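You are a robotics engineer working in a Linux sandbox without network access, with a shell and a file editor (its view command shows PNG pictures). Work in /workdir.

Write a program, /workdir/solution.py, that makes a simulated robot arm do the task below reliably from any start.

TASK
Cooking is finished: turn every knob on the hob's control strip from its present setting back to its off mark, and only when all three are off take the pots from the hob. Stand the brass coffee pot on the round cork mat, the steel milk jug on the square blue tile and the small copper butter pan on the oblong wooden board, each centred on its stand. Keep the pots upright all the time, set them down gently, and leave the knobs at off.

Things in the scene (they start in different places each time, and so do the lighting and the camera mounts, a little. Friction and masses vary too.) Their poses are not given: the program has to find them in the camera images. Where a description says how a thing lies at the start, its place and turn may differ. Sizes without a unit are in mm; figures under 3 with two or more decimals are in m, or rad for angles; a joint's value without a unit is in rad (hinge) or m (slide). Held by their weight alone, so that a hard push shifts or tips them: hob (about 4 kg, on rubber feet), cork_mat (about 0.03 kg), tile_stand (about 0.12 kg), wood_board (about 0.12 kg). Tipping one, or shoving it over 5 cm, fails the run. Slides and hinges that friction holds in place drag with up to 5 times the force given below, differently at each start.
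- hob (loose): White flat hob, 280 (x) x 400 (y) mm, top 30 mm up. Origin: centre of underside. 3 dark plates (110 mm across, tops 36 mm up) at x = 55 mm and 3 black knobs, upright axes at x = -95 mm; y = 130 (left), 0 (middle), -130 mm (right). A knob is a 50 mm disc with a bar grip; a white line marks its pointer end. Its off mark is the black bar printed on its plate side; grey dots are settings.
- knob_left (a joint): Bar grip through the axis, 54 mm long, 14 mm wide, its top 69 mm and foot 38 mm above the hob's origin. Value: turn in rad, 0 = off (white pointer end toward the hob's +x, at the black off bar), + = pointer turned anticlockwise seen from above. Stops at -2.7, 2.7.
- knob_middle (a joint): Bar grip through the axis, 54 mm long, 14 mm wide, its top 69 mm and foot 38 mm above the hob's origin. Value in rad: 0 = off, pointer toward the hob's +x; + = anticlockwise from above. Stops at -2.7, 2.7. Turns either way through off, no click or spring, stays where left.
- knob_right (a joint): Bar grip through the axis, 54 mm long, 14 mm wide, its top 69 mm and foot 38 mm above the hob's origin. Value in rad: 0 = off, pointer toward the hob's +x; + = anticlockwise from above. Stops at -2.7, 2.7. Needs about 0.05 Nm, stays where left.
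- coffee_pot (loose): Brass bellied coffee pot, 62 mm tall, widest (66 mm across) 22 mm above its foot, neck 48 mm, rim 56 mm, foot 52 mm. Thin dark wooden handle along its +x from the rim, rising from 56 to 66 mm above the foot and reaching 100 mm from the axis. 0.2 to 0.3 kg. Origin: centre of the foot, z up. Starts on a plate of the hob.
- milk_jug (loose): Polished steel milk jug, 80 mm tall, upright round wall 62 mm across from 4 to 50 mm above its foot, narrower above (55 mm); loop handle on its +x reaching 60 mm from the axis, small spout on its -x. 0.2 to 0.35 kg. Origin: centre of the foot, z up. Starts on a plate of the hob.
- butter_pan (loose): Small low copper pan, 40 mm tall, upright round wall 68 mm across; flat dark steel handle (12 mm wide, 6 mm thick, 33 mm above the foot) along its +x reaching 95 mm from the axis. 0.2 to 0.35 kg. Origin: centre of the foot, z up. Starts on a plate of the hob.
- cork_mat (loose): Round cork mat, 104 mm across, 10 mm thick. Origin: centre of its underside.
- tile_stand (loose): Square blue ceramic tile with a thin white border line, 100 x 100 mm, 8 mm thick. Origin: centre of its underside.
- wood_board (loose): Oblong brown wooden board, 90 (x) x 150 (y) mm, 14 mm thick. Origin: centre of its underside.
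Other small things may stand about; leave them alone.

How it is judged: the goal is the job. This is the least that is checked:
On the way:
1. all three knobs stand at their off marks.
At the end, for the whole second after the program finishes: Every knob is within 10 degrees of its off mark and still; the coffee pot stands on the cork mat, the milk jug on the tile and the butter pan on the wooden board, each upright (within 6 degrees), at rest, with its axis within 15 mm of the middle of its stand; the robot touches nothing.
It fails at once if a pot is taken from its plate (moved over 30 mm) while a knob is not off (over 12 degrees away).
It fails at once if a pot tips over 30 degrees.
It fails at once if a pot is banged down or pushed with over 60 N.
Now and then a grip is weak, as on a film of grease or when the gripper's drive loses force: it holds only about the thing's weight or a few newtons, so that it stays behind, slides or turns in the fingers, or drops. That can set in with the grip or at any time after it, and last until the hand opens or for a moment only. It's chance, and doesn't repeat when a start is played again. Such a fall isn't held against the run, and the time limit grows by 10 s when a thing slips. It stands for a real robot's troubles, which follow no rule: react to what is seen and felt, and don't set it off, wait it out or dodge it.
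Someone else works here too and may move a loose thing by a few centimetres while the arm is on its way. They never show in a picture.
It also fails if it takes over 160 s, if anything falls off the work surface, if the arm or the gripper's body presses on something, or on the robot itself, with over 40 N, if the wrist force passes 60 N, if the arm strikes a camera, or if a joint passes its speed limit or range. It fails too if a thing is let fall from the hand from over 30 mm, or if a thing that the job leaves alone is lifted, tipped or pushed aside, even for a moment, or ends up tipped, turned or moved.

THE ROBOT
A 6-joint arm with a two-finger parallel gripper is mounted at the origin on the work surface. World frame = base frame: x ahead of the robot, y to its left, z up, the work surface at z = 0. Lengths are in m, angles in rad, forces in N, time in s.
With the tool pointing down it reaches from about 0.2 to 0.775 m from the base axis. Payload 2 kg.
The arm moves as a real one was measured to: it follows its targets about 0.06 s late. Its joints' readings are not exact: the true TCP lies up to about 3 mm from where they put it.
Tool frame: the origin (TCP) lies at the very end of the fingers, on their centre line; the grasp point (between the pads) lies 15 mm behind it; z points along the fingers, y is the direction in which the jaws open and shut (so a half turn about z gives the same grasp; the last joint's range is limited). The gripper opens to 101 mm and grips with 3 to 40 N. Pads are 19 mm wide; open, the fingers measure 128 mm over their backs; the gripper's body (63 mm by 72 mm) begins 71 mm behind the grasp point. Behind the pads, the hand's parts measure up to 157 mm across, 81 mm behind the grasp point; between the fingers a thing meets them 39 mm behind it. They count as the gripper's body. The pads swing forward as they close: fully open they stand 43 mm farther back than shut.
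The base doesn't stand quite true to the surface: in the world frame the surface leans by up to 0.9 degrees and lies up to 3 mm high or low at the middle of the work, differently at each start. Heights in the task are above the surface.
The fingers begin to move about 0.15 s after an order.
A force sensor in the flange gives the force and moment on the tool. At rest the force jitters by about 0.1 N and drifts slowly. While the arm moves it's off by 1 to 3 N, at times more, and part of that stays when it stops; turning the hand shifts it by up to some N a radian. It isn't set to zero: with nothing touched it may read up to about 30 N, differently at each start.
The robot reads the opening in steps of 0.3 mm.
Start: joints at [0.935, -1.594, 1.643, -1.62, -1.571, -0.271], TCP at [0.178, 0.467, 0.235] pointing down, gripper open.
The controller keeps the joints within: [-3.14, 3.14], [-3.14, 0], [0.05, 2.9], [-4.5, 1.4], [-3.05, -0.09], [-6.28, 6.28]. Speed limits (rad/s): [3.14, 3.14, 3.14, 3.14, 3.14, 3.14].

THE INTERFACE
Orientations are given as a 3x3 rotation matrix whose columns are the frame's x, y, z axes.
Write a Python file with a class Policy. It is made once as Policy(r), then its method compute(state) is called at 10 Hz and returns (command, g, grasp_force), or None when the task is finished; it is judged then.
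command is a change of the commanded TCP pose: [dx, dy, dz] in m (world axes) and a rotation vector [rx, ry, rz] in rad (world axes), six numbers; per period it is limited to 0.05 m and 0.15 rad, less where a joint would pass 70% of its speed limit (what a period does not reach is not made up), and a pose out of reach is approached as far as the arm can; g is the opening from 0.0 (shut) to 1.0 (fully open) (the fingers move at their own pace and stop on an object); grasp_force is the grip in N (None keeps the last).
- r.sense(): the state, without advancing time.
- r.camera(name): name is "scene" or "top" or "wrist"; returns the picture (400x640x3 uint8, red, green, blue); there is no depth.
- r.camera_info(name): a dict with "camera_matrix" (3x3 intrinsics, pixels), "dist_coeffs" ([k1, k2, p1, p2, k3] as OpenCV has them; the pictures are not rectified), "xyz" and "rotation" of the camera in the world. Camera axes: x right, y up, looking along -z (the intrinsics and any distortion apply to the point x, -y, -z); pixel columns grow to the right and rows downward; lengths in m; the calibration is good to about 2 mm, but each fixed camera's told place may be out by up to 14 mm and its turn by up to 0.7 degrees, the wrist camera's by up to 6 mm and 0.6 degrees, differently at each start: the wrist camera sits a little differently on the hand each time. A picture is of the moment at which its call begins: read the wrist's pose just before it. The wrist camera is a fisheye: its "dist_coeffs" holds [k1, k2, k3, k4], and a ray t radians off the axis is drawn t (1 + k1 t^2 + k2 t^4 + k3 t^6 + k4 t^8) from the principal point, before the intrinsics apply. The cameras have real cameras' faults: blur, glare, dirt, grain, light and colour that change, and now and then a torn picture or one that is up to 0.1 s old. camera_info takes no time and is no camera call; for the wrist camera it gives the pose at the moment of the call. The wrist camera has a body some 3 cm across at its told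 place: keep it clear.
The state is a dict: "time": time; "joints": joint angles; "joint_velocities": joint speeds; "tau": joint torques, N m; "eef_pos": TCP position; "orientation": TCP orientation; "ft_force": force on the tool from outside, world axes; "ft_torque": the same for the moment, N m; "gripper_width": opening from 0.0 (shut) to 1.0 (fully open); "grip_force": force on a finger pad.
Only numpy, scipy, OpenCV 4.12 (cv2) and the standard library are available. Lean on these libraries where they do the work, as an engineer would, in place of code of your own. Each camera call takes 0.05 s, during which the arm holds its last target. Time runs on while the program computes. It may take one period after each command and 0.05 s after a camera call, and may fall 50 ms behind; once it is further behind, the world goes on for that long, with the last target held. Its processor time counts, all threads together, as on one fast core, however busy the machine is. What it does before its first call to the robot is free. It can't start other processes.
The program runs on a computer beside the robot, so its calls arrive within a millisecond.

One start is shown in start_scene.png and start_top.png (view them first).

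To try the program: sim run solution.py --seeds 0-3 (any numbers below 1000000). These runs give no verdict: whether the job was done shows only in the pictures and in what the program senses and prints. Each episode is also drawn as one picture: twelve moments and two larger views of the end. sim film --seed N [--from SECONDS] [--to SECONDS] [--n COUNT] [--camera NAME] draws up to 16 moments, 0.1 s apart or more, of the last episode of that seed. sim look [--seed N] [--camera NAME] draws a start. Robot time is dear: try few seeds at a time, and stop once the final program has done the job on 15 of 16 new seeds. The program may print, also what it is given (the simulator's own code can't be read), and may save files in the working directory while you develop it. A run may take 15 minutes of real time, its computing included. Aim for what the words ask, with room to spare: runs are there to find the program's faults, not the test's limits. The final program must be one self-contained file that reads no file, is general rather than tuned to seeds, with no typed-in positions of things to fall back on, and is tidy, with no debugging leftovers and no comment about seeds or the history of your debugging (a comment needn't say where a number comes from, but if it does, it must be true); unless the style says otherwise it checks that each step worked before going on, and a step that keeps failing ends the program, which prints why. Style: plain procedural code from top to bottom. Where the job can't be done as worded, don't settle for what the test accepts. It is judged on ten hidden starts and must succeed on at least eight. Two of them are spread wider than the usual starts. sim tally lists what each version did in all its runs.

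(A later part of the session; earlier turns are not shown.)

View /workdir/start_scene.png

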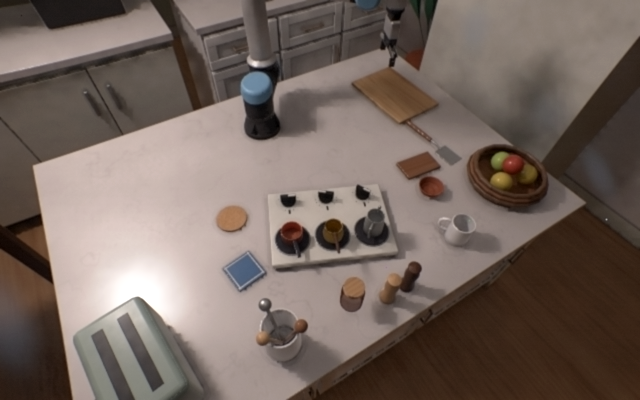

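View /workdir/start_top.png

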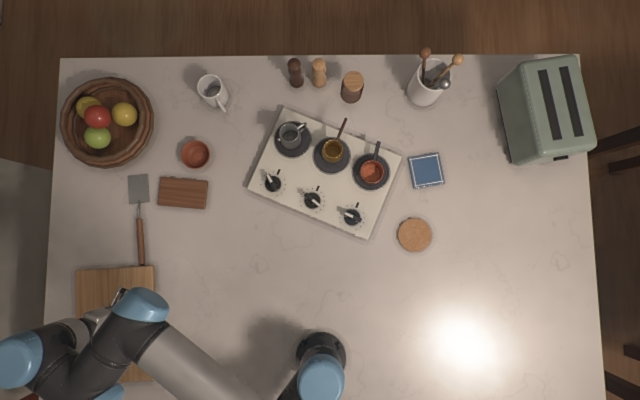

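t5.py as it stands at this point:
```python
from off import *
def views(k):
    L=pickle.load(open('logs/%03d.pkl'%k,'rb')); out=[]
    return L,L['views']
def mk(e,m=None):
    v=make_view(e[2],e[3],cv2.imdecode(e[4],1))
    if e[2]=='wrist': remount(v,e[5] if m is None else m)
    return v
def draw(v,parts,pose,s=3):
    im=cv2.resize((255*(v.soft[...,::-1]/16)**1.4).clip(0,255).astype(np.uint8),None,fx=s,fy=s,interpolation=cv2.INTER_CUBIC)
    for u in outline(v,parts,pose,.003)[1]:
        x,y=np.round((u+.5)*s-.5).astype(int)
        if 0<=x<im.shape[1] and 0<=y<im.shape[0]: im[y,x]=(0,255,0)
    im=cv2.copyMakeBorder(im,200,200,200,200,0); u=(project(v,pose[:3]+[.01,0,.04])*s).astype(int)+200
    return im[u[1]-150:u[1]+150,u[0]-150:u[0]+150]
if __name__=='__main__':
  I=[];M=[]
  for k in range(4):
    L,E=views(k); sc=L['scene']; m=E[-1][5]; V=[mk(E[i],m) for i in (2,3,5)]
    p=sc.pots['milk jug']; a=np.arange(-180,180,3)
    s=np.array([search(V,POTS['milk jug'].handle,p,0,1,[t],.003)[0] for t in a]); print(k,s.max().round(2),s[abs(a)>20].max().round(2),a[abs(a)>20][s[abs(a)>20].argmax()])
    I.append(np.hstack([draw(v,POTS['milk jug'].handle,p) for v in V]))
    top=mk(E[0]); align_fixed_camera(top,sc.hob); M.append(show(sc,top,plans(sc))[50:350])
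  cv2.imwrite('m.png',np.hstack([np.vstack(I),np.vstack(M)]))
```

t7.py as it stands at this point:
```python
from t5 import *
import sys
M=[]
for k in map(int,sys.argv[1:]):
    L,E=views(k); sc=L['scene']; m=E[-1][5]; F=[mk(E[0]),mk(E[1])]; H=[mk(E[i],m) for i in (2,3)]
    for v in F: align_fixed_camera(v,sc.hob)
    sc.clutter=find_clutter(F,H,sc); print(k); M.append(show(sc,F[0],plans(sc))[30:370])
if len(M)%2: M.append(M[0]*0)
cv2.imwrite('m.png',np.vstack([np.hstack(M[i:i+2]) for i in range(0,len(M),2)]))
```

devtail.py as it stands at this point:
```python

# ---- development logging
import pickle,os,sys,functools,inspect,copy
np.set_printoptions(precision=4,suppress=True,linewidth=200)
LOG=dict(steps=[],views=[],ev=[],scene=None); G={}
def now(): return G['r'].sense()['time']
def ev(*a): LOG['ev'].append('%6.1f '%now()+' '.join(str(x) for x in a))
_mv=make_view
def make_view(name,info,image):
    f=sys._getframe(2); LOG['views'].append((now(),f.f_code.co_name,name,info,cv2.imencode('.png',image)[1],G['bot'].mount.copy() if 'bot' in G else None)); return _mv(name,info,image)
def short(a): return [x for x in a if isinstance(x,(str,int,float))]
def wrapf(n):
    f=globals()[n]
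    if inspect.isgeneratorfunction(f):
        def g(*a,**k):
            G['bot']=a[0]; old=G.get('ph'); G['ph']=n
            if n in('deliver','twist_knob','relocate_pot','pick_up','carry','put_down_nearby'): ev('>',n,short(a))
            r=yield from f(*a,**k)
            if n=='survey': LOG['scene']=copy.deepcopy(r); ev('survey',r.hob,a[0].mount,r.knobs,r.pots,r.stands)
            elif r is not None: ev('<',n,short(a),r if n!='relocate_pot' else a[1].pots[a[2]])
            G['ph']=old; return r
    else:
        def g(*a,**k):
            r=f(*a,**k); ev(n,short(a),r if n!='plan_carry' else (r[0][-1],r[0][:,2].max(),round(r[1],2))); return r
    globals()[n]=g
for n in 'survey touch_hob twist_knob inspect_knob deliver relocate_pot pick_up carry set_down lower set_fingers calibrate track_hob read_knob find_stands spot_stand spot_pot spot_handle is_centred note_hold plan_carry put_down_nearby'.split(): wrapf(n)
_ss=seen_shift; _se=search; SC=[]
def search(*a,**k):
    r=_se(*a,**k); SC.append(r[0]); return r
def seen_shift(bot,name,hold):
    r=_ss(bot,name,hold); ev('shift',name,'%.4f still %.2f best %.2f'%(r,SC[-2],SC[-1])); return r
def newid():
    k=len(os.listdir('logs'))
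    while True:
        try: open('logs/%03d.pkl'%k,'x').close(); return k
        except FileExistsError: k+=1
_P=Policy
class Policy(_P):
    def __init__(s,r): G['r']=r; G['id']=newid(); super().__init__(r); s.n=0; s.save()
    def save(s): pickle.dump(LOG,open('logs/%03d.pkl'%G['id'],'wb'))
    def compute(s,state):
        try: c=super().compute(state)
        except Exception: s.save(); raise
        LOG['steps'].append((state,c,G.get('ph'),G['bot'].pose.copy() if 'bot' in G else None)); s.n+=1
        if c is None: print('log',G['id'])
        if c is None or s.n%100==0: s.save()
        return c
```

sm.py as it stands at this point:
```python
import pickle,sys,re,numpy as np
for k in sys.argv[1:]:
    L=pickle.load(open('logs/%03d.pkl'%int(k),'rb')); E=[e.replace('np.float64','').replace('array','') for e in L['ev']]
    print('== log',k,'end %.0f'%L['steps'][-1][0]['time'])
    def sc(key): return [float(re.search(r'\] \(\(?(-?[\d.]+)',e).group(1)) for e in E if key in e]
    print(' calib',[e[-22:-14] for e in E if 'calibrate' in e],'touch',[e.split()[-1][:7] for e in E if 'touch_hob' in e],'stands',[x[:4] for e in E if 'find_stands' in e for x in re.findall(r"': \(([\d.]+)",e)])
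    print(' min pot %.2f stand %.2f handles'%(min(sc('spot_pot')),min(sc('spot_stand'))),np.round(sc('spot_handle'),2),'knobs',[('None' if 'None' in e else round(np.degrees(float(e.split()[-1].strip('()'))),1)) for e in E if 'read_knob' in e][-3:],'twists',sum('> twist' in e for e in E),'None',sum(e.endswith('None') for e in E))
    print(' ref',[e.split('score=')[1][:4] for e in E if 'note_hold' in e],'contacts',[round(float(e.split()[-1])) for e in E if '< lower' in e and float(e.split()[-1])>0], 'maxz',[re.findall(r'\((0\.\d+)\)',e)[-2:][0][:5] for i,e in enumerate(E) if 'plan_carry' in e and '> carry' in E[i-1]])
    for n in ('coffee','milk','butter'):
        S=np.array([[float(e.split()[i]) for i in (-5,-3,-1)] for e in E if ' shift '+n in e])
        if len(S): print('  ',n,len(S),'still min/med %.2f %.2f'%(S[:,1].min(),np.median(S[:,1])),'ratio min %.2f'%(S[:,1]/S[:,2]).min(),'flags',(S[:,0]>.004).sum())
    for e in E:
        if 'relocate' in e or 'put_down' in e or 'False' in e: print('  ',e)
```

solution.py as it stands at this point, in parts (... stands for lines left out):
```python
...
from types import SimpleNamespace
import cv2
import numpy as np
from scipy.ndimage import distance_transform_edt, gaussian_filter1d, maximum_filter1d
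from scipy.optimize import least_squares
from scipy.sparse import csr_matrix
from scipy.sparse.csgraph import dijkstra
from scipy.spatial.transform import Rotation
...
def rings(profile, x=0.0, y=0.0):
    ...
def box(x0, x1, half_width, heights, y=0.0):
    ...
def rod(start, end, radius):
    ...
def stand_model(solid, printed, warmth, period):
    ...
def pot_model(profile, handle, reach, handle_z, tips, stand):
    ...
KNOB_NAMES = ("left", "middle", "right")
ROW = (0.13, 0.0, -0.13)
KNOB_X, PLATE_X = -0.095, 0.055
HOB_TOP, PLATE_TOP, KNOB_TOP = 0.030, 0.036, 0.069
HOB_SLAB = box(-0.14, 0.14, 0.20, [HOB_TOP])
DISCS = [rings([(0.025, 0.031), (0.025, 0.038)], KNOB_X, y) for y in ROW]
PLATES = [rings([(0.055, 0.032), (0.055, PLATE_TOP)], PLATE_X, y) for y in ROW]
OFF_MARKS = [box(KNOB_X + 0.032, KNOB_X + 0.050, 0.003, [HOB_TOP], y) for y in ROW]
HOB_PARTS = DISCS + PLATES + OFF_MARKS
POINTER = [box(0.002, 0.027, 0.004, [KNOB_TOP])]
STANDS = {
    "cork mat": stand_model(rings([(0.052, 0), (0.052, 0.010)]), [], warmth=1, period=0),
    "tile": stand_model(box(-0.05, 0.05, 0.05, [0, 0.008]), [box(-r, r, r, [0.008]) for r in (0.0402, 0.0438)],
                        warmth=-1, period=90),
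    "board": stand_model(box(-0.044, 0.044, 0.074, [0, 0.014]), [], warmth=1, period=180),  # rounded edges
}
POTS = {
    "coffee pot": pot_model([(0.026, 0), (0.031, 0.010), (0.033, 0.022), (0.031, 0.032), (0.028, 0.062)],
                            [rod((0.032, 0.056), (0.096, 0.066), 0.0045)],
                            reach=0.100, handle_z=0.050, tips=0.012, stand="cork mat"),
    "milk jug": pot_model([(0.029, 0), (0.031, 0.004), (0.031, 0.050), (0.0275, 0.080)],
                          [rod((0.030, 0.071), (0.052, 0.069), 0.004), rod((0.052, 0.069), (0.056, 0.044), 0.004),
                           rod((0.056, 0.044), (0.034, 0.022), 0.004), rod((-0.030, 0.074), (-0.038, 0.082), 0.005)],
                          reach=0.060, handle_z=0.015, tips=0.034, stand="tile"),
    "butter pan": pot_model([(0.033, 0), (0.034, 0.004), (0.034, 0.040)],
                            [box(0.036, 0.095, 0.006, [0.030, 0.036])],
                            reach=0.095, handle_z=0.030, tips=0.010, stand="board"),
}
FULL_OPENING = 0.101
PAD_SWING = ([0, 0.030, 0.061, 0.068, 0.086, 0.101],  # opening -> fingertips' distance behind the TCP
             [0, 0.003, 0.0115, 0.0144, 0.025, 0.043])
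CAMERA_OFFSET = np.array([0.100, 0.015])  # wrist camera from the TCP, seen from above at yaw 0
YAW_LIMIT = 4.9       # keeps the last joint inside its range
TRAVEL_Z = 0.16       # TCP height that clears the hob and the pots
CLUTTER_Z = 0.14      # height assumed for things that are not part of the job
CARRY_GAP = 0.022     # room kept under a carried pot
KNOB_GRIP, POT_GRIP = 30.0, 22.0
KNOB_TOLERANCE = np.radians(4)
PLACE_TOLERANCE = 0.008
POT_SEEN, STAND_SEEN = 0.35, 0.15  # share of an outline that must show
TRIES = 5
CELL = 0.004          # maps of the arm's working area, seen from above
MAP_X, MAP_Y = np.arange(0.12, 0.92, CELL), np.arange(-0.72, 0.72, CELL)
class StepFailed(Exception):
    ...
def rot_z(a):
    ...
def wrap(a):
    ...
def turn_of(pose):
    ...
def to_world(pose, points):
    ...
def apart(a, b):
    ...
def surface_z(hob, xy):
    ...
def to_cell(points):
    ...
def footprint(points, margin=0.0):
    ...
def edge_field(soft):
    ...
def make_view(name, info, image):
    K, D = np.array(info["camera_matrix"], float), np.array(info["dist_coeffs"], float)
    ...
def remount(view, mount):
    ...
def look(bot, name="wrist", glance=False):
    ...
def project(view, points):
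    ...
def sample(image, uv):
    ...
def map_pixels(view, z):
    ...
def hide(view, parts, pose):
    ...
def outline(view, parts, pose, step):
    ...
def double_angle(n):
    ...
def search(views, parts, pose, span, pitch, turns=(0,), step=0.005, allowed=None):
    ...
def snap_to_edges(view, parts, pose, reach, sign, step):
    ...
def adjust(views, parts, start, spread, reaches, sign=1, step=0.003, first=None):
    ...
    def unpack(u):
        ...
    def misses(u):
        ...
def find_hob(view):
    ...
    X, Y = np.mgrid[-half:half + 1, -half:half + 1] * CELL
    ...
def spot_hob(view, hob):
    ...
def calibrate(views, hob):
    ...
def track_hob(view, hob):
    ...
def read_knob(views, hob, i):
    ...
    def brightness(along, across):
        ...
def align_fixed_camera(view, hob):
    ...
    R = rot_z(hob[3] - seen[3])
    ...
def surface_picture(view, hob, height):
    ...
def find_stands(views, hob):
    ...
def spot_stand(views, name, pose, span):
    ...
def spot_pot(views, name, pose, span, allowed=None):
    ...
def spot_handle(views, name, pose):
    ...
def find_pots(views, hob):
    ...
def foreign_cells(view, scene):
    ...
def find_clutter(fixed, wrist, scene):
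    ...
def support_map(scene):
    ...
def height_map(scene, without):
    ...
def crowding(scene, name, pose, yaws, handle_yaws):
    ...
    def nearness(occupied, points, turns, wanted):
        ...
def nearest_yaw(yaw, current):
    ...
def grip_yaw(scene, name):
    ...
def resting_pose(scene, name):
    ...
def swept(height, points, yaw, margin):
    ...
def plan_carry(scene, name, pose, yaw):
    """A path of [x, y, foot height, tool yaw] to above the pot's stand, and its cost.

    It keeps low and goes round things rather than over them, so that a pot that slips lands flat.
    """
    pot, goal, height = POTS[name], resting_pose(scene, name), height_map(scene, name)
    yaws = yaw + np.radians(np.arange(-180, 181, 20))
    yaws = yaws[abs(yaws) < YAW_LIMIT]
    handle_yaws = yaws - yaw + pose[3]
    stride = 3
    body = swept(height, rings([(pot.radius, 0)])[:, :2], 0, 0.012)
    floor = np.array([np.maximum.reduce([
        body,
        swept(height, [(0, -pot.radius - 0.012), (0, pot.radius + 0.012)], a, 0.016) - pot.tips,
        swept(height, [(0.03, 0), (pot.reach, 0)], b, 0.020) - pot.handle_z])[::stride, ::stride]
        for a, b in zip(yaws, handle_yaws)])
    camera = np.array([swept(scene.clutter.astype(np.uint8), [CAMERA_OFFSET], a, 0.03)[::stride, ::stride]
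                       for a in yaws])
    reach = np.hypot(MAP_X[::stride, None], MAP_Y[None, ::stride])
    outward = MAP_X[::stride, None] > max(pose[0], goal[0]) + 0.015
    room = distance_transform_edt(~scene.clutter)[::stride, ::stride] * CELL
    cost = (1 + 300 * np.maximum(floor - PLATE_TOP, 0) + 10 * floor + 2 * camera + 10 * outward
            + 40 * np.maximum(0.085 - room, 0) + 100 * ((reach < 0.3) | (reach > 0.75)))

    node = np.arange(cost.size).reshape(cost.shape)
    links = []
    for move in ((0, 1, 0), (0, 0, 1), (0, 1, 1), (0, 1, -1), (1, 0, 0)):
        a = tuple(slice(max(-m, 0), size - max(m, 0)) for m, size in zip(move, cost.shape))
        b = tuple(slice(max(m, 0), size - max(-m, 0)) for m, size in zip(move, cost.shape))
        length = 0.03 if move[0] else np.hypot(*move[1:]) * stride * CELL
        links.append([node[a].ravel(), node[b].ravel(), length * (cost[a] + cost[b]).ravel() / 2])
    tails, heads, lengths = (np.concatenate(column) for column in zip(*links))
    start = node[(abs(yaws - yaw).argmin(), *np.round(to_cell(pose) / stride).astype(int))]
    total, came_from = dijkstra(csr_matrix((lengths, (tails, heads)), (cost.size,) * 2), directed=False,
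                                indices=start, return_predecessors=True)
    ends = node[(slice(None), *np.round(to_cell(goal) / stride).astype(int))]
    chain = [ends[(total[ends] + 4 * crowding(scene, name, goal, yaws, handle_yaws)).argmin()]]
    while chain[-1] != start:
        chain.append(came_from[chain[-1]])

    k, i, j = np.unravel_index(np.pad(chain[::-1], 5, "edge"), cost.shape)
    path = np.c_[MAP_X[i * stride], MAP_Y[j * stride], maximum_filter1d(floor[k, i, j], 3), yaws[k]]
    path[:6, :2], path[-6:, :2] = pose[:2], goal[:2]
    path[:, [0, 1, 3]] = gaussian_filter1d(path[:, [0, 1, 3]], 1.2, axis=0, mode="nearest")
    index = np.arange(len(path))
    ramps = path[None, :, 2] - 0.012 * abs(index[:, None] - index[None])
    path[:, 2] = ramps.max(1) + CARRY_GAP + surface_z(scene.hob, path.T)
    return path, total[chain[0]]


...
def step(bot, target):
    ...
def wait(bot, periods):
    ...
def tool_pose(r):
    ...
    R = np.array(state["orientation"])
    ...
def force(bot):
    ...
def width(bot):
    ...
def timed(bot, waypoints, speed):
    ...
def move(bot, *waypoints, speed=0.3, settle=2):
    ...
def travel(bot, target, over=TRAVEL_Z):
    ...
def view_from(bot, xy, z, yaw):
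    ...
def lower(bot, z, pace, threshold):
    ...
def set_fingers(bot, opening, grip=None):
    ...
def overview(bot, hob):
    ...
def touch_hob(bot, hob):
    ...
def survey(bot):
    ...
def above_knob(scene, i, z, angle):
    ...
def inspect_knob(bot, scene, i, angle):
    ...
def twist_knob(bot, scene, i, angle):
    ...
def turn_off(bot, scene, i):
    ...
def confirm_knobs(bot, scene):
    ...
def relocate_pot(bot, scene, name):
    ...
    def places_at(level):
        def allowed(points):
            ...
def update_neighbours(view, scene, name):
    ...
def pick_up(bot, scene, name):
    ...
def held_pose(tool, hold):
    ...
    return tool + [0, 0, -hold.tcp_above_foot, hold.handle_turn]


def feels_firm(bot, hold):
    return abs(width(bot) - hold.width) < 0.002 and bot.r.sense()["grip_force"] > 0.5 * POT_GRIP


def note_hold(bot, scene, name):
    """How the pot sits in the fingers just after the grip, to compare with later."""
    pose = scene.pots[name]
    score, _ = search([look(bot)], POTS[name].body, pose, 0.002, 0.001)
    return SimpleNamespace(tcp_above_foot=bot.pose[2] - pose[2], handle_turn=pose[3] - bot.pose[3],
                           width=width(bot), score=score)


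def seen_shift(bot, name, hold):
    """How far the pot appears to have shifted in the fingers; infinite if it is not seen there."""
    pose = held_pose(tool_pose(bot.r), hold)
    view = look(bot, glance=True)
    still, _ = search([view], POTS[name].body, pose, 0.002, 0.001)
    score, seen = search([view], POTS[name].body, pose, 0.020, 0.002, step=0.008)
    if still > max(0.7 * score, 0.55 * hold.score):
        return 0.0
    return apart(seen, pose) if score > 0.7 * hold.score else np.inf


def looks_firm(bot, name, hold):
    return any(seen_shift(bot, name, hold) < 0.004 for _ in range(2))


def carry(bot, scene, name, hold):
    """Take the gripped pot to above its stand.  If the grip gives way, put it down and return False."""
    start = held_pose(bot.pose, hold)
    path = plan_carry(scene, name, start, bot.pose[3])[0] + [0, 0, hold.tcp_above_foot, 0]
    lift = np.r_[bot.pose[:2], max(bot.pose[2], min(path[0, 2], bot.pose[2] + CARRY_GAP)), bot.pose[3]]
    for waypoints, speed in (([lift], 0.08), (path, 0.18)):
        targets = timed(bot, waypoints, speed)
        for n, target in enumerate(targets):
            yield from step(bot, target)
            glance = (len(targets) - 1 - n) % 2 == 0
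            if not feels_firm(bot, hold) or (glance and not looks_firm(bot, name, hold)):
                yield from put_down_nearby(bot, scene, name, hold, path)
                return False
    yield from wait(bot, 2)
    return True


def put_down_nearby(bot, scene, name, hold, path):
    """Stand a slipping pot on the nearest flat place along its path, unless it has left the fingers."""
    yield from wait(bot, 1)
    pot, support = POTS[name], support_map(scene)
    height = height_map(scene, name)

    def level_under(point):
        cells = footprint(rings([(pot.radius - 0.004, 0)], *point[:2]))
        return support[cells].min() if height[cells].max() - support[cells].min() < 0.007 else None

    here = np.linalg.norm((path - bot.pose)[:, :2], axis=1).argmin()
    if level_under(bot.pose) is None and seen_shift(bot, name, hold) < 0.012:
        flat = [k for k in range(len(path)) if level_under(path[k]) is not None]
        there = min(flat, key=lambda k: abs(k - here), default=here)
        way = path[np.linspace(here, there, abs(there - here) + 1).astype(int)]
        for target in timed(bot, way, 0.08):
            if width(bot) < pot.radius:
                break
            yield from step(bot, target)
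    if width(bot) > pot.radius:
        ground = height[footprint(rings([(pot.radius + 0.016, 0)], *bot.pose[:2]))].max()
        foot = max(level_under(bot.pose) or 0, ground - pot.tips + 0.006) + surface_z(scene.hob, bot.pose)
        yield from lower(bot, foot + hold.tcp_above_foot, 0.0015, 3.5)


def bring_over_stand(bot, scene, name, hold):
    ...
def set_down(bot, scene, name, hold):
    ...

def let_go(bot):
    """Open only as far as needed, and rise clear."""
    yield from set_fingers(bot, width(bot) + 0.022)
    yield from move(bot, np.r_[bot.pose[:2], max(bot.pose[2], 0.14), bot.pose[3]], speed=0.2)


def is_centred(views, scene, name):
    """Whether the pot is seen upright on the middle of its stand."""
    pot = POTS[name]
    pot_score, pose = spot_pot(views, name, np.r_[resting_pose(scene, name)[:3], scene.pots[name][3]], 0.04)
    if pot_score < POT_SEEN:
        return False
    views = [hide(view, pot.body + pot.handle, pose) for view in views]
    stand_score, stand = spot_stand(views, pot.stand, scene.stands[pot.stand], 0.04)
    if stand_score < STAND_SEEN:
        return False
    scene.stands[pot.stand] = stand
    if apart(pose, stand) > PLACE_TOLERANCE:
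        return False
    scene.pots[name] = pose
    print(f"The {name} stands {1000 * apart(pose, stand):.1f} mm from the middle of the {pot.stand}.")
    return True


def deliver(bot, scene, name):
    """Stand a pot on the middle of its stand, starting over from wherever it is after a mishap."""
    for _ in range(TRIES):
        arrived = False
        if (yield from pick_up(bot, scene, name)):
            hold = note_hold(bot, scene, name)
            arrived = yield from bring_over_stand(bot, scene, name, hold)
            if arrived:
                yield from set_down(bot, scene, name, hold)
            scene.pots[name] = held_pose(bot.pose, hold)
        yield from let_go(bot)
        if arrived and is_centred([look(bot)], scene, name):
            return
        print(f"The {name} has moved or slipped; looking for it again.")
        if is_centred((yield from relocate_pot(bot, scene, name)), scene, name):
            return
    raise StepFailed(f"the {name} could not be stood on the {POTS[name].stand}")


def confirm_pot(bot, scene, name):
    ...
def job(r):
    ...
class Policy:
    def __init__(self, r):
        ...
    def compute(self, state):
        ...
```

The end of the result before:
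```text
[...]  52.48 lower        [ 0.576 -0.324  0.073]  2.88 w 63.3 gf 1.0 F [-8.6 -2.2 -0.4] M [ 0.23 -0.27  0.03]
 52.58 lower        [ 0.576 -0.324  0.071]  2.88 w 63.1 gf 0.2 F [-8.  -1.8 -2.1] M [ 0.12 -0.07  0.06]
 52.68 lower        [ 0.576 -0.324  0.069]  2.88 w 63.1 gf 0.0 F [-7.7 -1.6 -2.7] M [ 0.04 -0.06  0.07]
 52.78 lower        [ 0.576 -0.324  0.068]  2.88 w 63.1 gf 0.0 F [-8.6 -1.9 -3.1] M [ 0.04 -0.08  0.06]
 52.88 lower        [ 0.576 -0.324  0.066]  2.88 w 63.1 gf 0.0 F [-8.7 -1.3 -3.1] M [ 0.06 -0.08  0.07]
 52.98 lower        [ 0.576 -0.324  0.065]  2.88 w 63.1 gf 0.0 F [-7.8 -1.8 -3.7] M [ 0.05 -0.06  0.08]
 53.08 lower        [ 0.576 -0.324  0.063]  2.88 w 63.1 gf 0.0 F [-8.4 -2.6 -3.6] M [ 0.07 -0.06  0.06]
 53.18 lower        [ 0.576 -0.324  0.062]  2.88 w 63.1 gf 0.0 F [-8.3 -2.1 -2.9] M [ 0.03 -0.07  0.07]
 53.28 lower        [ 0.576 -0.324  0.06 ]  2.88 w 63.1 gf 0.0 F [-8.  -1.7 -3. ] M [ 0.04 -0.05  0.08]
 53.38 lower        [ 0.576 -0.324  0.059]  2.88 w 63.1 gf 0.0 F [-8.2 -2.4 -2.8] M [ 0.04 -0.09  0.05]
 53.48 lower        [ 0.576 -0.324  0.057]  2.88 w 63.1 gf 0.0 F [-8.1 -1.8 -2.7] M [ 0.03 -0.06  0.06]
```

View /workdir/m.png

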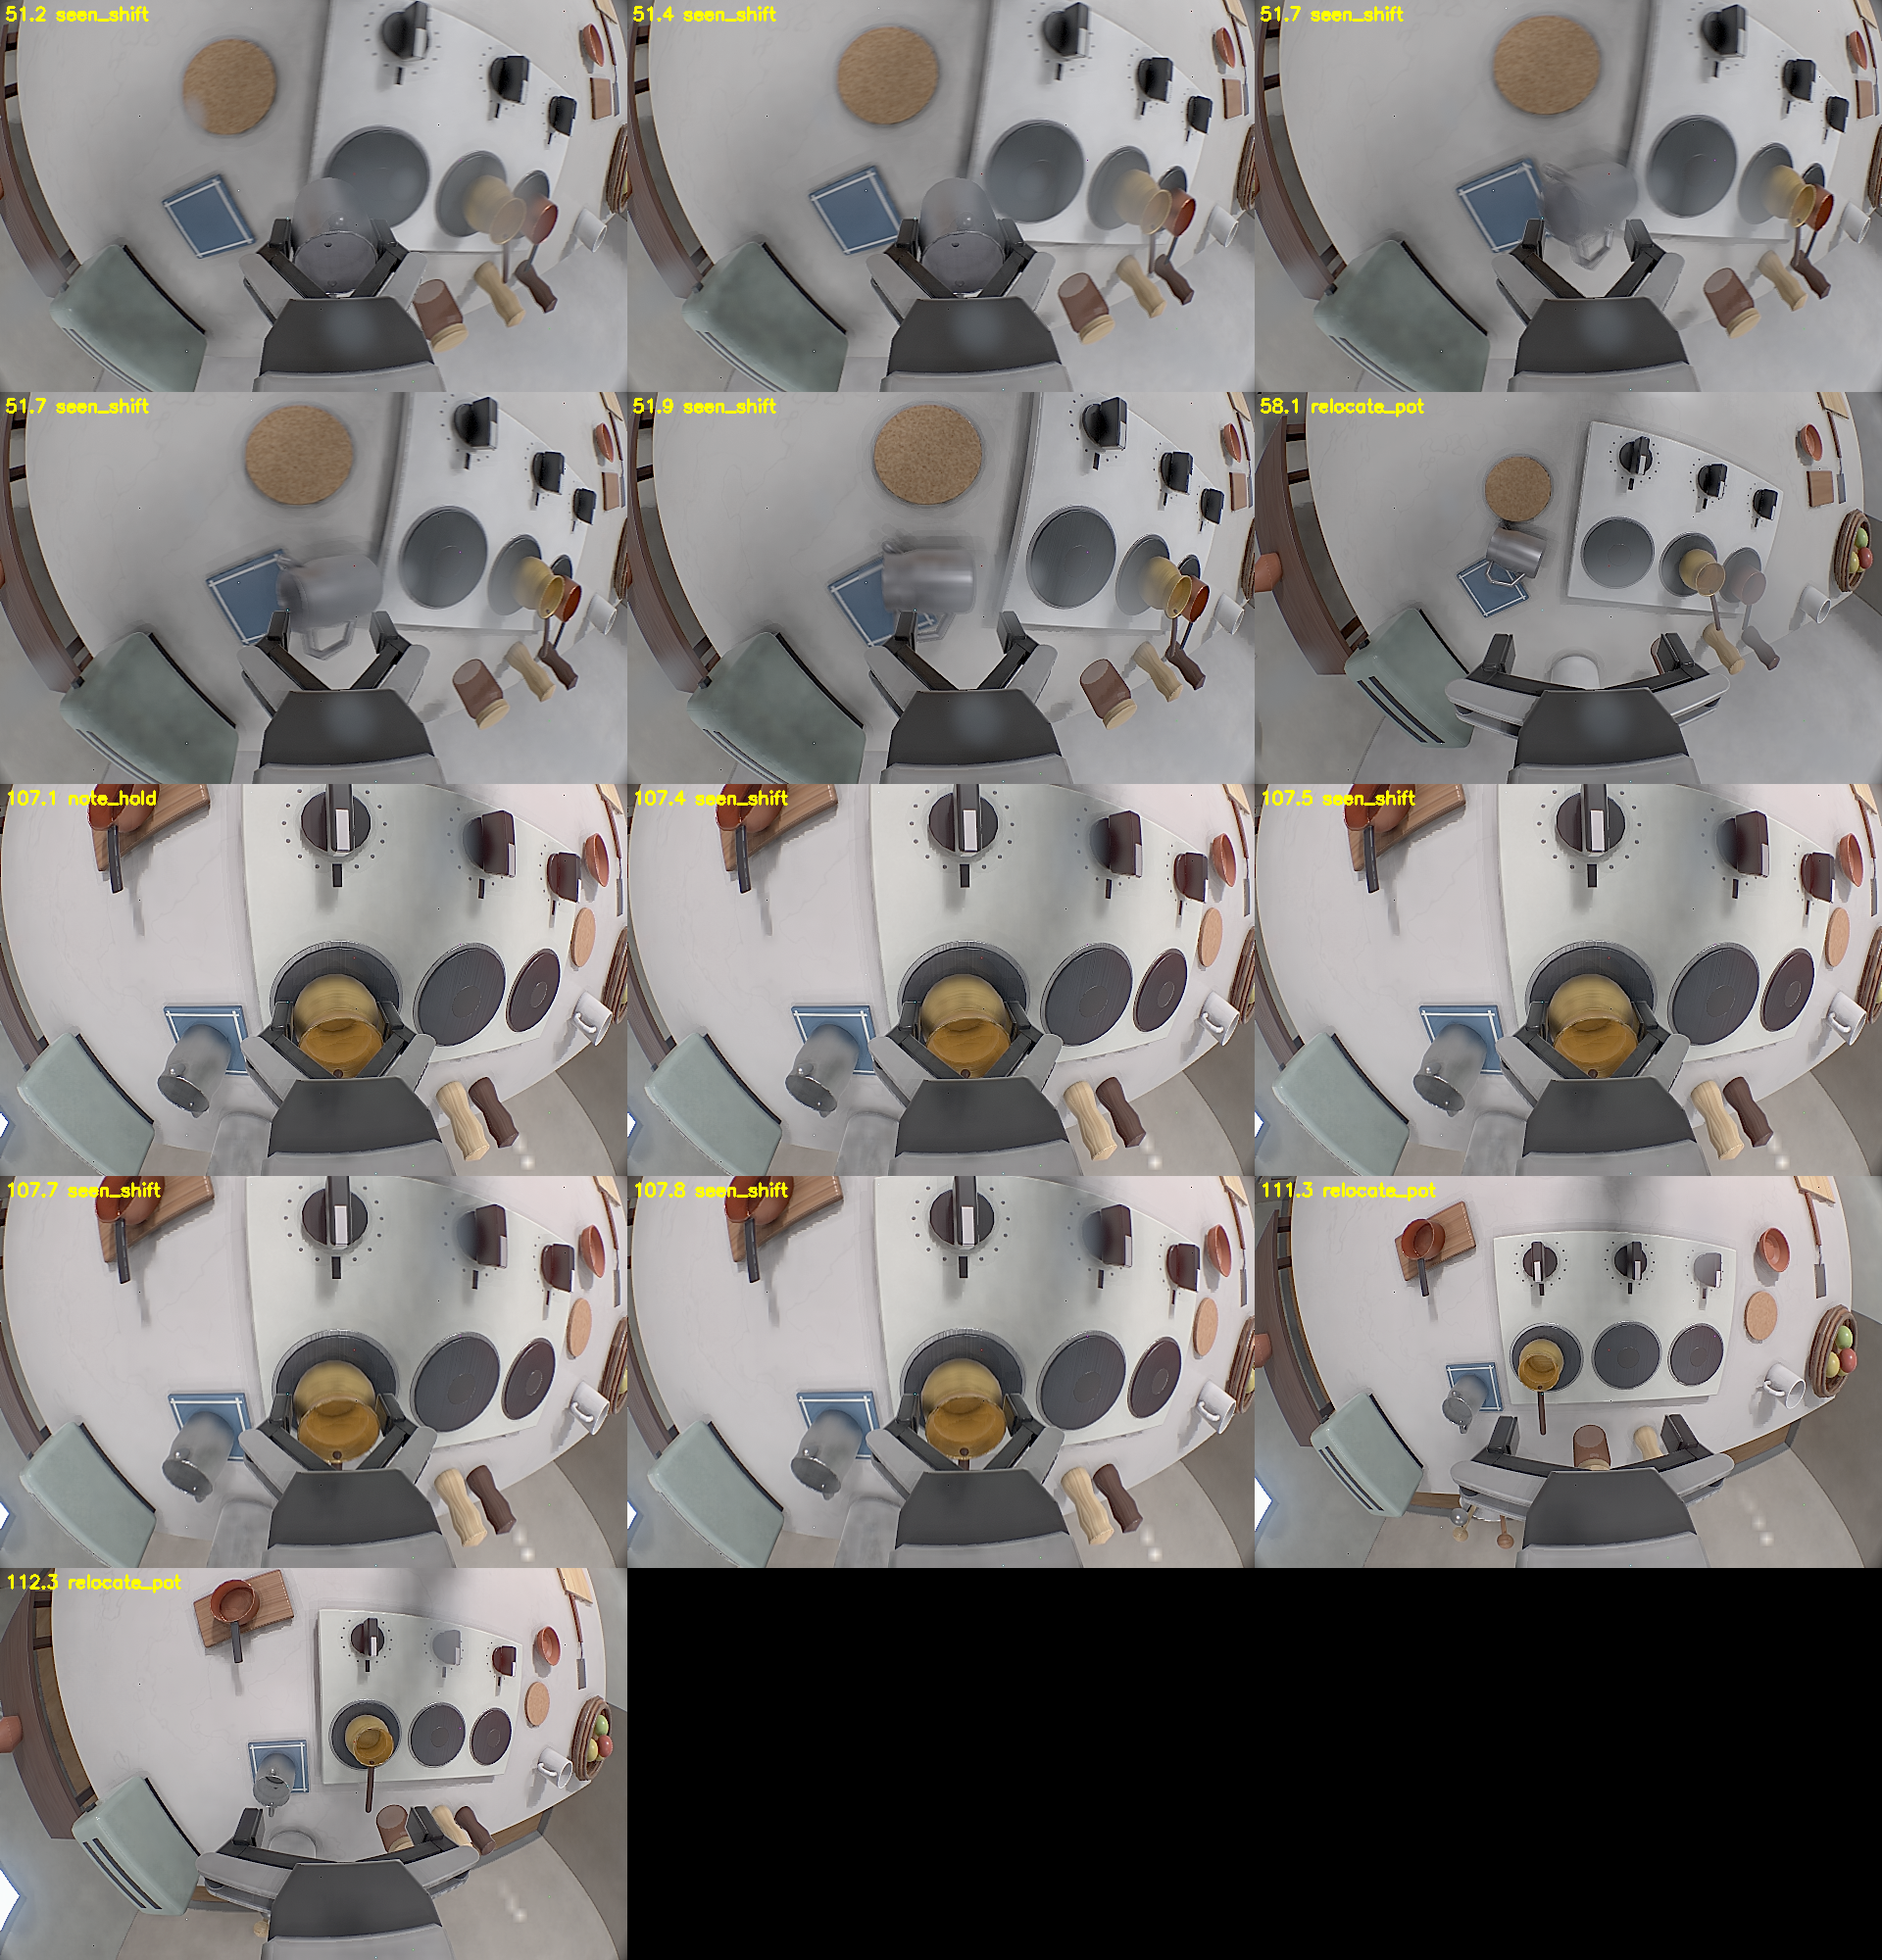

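```bash
cd /workdir; export OMP_NUM_THREADS=1 OPENBLAS_NUM_THREADS=1; python3 - <<'E'
s=open('solution.py').read()
def rep(a,b):
    global s
    assert a in s,a
    s=s.replace(a,b)
a=s.index('def note_hold'); b=s.index('def looks_firm')
s=s[:a]+'''def rim_template(view, name, pose):
    """The edges along the near side of a held pot's rim, between the fingers, and where they are."""
    rim = project(view, to_world(pose, POTS[name].body[1]))
    near = rim[np.argsort(rim[:, 1])[:13]]
    mask = np.zeros(view.clear.shape, np.uint8)
    cv2.polylines(mask, [np.round(near[near[:, 0].argsort()]).astype(np.int32)], False, 1, 9)
    x, y, w, h = cv2.boundingRect(mask)
    return (view.field * mask[..., None])[y:y + h, x:x + w], (x, y)


def rim_shift(view, template, corner):
    """How many pixels the rim has moved since the template was taken; infinite if it is not seen."""
    (x, y), (h, w), span = corner, template.shape[:2], 30
    window = view.field[y - span:y + h + span, x - span:x + w + span]
    match = cv2.matchTemplate(window, template, cv2.TM_CCORR) / (template ** 2).sum()
    distance = np.hypot(*np.mgrid[-span:span + 1, -span:span + 1])
    if match[distance <= 2].max() > max(0.8 * match.max(), 0.45):
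        return 0.0
    return distance.flat[match.argmax()] if match.max() > 0.45 else np.inf


def note_hold(bot, scene, name):
    """How the pot sits in the fingers just after the grip, to compare with later."""
    pose = scene.pots[name]
    return SimpleNamespace(tcp_above_foot=bot.pose[2] - pose[2], handle_turn=pose[3] - bot.pose[3],
                           width=width(bot), rim=rim_template(look(bot), name, pose))


def seen_shift(bot, hold):
    return rim_shift(look(bot, glance=True), *hold.rim)


'''+s[b:]
rep('''def looks_firm(bot, name, hold):
    return any(seen_shift(bot, name, hold) < 0.004 for _ in range(2))''','''def looks_firm(bot, hold):
    return any(seen_shift(bot, hold) < 4 for _ in range(2))  # one bad picture is no slip''')
rep("not looks_firm(bot, name, hold)","not looks_firm(bot, hold)")
rep("seen_shift(bot, name, hold) < 0.012","seen_shift(bot, hold) < 14")
rep('''    cost = (1 + 300 * np.maximum(floor - PLATE_TOP, 0) + 10 * floor + 2 * camera + 10 * outward
''','''    ledge = (body + swept(-height, disc, 0, 0.004))[::stride, ::stride]
    cost = (1 + 300 * np.maximum(floor - PLATE_TOP, 0) + 200 * ledge + 2 * camera + 10 * outward
''')
rep("    body = swept(height, rings([(pot.radius, 0)])[:, :2], 0, 0.012)","    disc = rings([(pot.radius, 0)])[:, :2]\n    body = swept(height, disc, 0, 0.012)")
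rep("(total[ends] + 4 * crowding","(total[ends] + 5 * crowding")
open('solution.py','w').write(s)
s=open('devtail.py').read()
a=s.index('_ss=seen_shift'); b=s.index('def newid')
s=s[:a]+'''_rs=rim_shift
def rim_shift(view,template,corner):
    (x,y),(h,w)=corner,template.shape[:2]
    m=cv2.matchTemplate(view.field[y-30:y+h+30,x-30:x+w+30],template,cv2.TM_CCORR)/(template**2).sum()
    r=_rs(view,template,corner); ev('shift',G.get('pot'),'%.1f still %.2f best %.2f'%(r,m[29:32,29:32].max(),m.max())); return r
'''+s[b:]
s=s.replace("G['bot']=a[0];","G['bot']=a[0]; G['pot']=a[2] if n=='deliver' else G.get('pot');").replace("is_centred note_hold","is_centred")
open('devtail.py','w').write(s)
s=open('sm.py').read().replace("S[:,0]>.004","S[:,0]>=4"); open('sm.py','w').write(s)
E
cat > t11.py <<'E'
from t5 import *
import re
for k in range(4,11):
    L,E=views(k); S=L['steps']; ts=np.array([s[0]['time'] for s in S]); out=None
    H=[(float(e.split()[0]),re.search(r"\['(.*?)'",e).group(1)) for e in L['ev'] if 'note_hold' in e]
    def fl():
        if out:
            A=np.array(out); print(k,n,len(A),'still min %.2f med %.2f ratio %.2f'%(A[:,1].min(),np.median(A[:,1]),(A[:,1]/A[:,2]).min()),[tuple(a.round(2).tolist()) for a in A if a[0]>0 or (k>8 and a[1]<.6)])
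    for e in E:
        if e[1]=='note_hold':
            fl(); n=min(H,key=lambda h:abs(h[0]-e[0]))[1]; pot=POTS[n]; tool=S[np.searchsorted(ts,e[0])-1][3]
            T_=rim_template(mk(e),n,tool+[0,0,-(pot.tips-np.interp(2*pot.radius,*PAD_SWING)),np.pi]); out=[]
        if e[1]=='seen_shift':
            v=mk(e); template,(x,y)=T_; h,w=template.shape[:2]
            m=cv2.matchTemplate(v.field[y-30:y+h+30,x-30:x+w+30],template,cv2.TM_CCORR)/(template**2).sum()
            out.append((rim_shift(v,*T_),m[29:32,29:32].max(),m.max(),e[0]))
    fl()
E
python3 t11.py; python3 t7.py 0 1 2 3 4 5 6 7
```

View /workdir/m.png

```text
4 milk jug 11 still min 0.53 med 0.74 ratio 1.00 []
4 milk jug 9 still min 0.80 med 0.82 ratio 1.00 []
4 milk jug 9 still min 0.89 med 0.92 ratio 1.00 []
4 milk jug 9 still min 0.30 med 0.91 ratio 0.49 [(3.16, 0.3, 0.63, 96.12), (3.16, 0.31, 0.62, 96.37), (3.16, 0.31, 0.62, 96.52), (3.16, 0.31, 0.62, 96.77)]
4 milk jug 9 still min 0.86 med 0.89 ratio 1.00 []
4 coffee pot 14 still min 0.67 med 0.88 ratio 1.00 []
4 butter pan 22 still min 0.51 med 0.70 ratio 0.88 []
4 milk jug 5 still min 0.85 med 0.86 ratio 1.00 []
5 milk jug 18 still min 0.79 med 0.82 ratio 1.00 []
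5 coffee pot 22 still min 0.57 med 0.73 ratio 1.00 []
5 butter pan 20 still min 0.61 med 0.70 ratio 1.00 []
6 butter pan 29 still min 0.61 med 0.67 ratio 1.00 []
6 milk jug 36 still min 0.38 med 0.42 ratio 0.64 []
6 milk jug 5 still min 0.74 med 0.78 ratio 1.00 []
6 coffee pot 24 still min 0.67 med 0.77 ratio 1.00 []
7 coffee pot 11 still min 0.87 med 0.89 ratio 1.00 []
7 milk jug 18 still min 0.60 med 0.65 ratio 1.00 []
7 butter pan 20 still min 0.71 med 0.73 ratio 1.00 []
8 coffee pot 9 still min 0.87 med 0.89 ratio 1.00 []
8 butter pan 12 still min 0.76 med 0.83 ratio 1.00 []
8 milk jug 18 still min 0.78 med 0.80 ratio 1.00 []
9 milk jug 10 still min 0.07 med 0.78 ratio 0.37 [(inf, 0.13, 0.17, 51.68), (inf, 0.22, 0.28, 51.73), (inf, 0.07, 0.19, 51.88)]
10 butter pan 9 still min 0.04 med 0.74 ratio 0.08 [(0.0, 0.48, 0.71, 50.56), (18.0, 0.04, 0.54, 50.81), (18.0, 0.06, 0.55, 50.86), (18.03, 0.05, 0.55, 51.01)]
10 butter pan 26 still min 0.65 med 0.87 ratio 0.97 []
10 milk jug 12 still min 0.06 med 0.66 ratio 0.19 [(inf, 0.07, 0.37, 79.03), (inf, 0.09, 0.36, 79.08), (inf, 0.06, 0.34, 79.23)]
10 milk jug 30 still min 0.64 med 0.74 ratio 1.00 []
10 coffee pot 4 still min 0.09 med 0.51 ratio 0.14 [(10.2, 0.09, 0.67, 107.7), (13.04, 0.17, 0.54, 107.75)]
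10 coffee pot 2 still min 0.90 med 0.91 ratio 1.00 []
10 coffee pot 2 still min 0.93 med 0.95 ratio 1.00 []
10 coffee pot 2 still min 0.85 med 0.89 ratio 1.00 []
10 coffee pot 2 still min 0.87 med 0.88 ratio 1.00 []
0
milk jug 1.19 46 0.057 -180
coffee pot 2.49 75 0.058 -180
butter pan 1.49 48 0.058 180
1
coffee pot 1.21 37 0.058 -180
milk jug 2.53 48 0.094 -180
butter pan 1.61 53 0.06 -180
2
milk jug 1.06 30 0.058 -180
coffee pot 1.13 43 0.06 -180
butter pan 1.26 43 0.06 -180
3
coffee pot 1.29 51 0.058 -180
milk jug 2.05 77 0.06 -180
butter pan 1.45 47 0.059 -180
4
milk jug 0.95 30 0.058 180
coffee pot 1.13 33 0.059 -180
butter pan 1.63 52 0.13 -180
5
milk jug 2.25 46 0.091 -180
coffee pot 2.27 49 0.089 -180
butter pan 1.72 59 0.058 -180
6
milk jug 2.7 50 0.09 -180
butter pan 2.85 73 0.079 -180
coffee pot 1.63 52 0.058 180
7
coffee pot 0.97 29 0.056 -180
milk jug 2.01 41 0.091 -180
butter pan 1.64 51 0.059 -180
```

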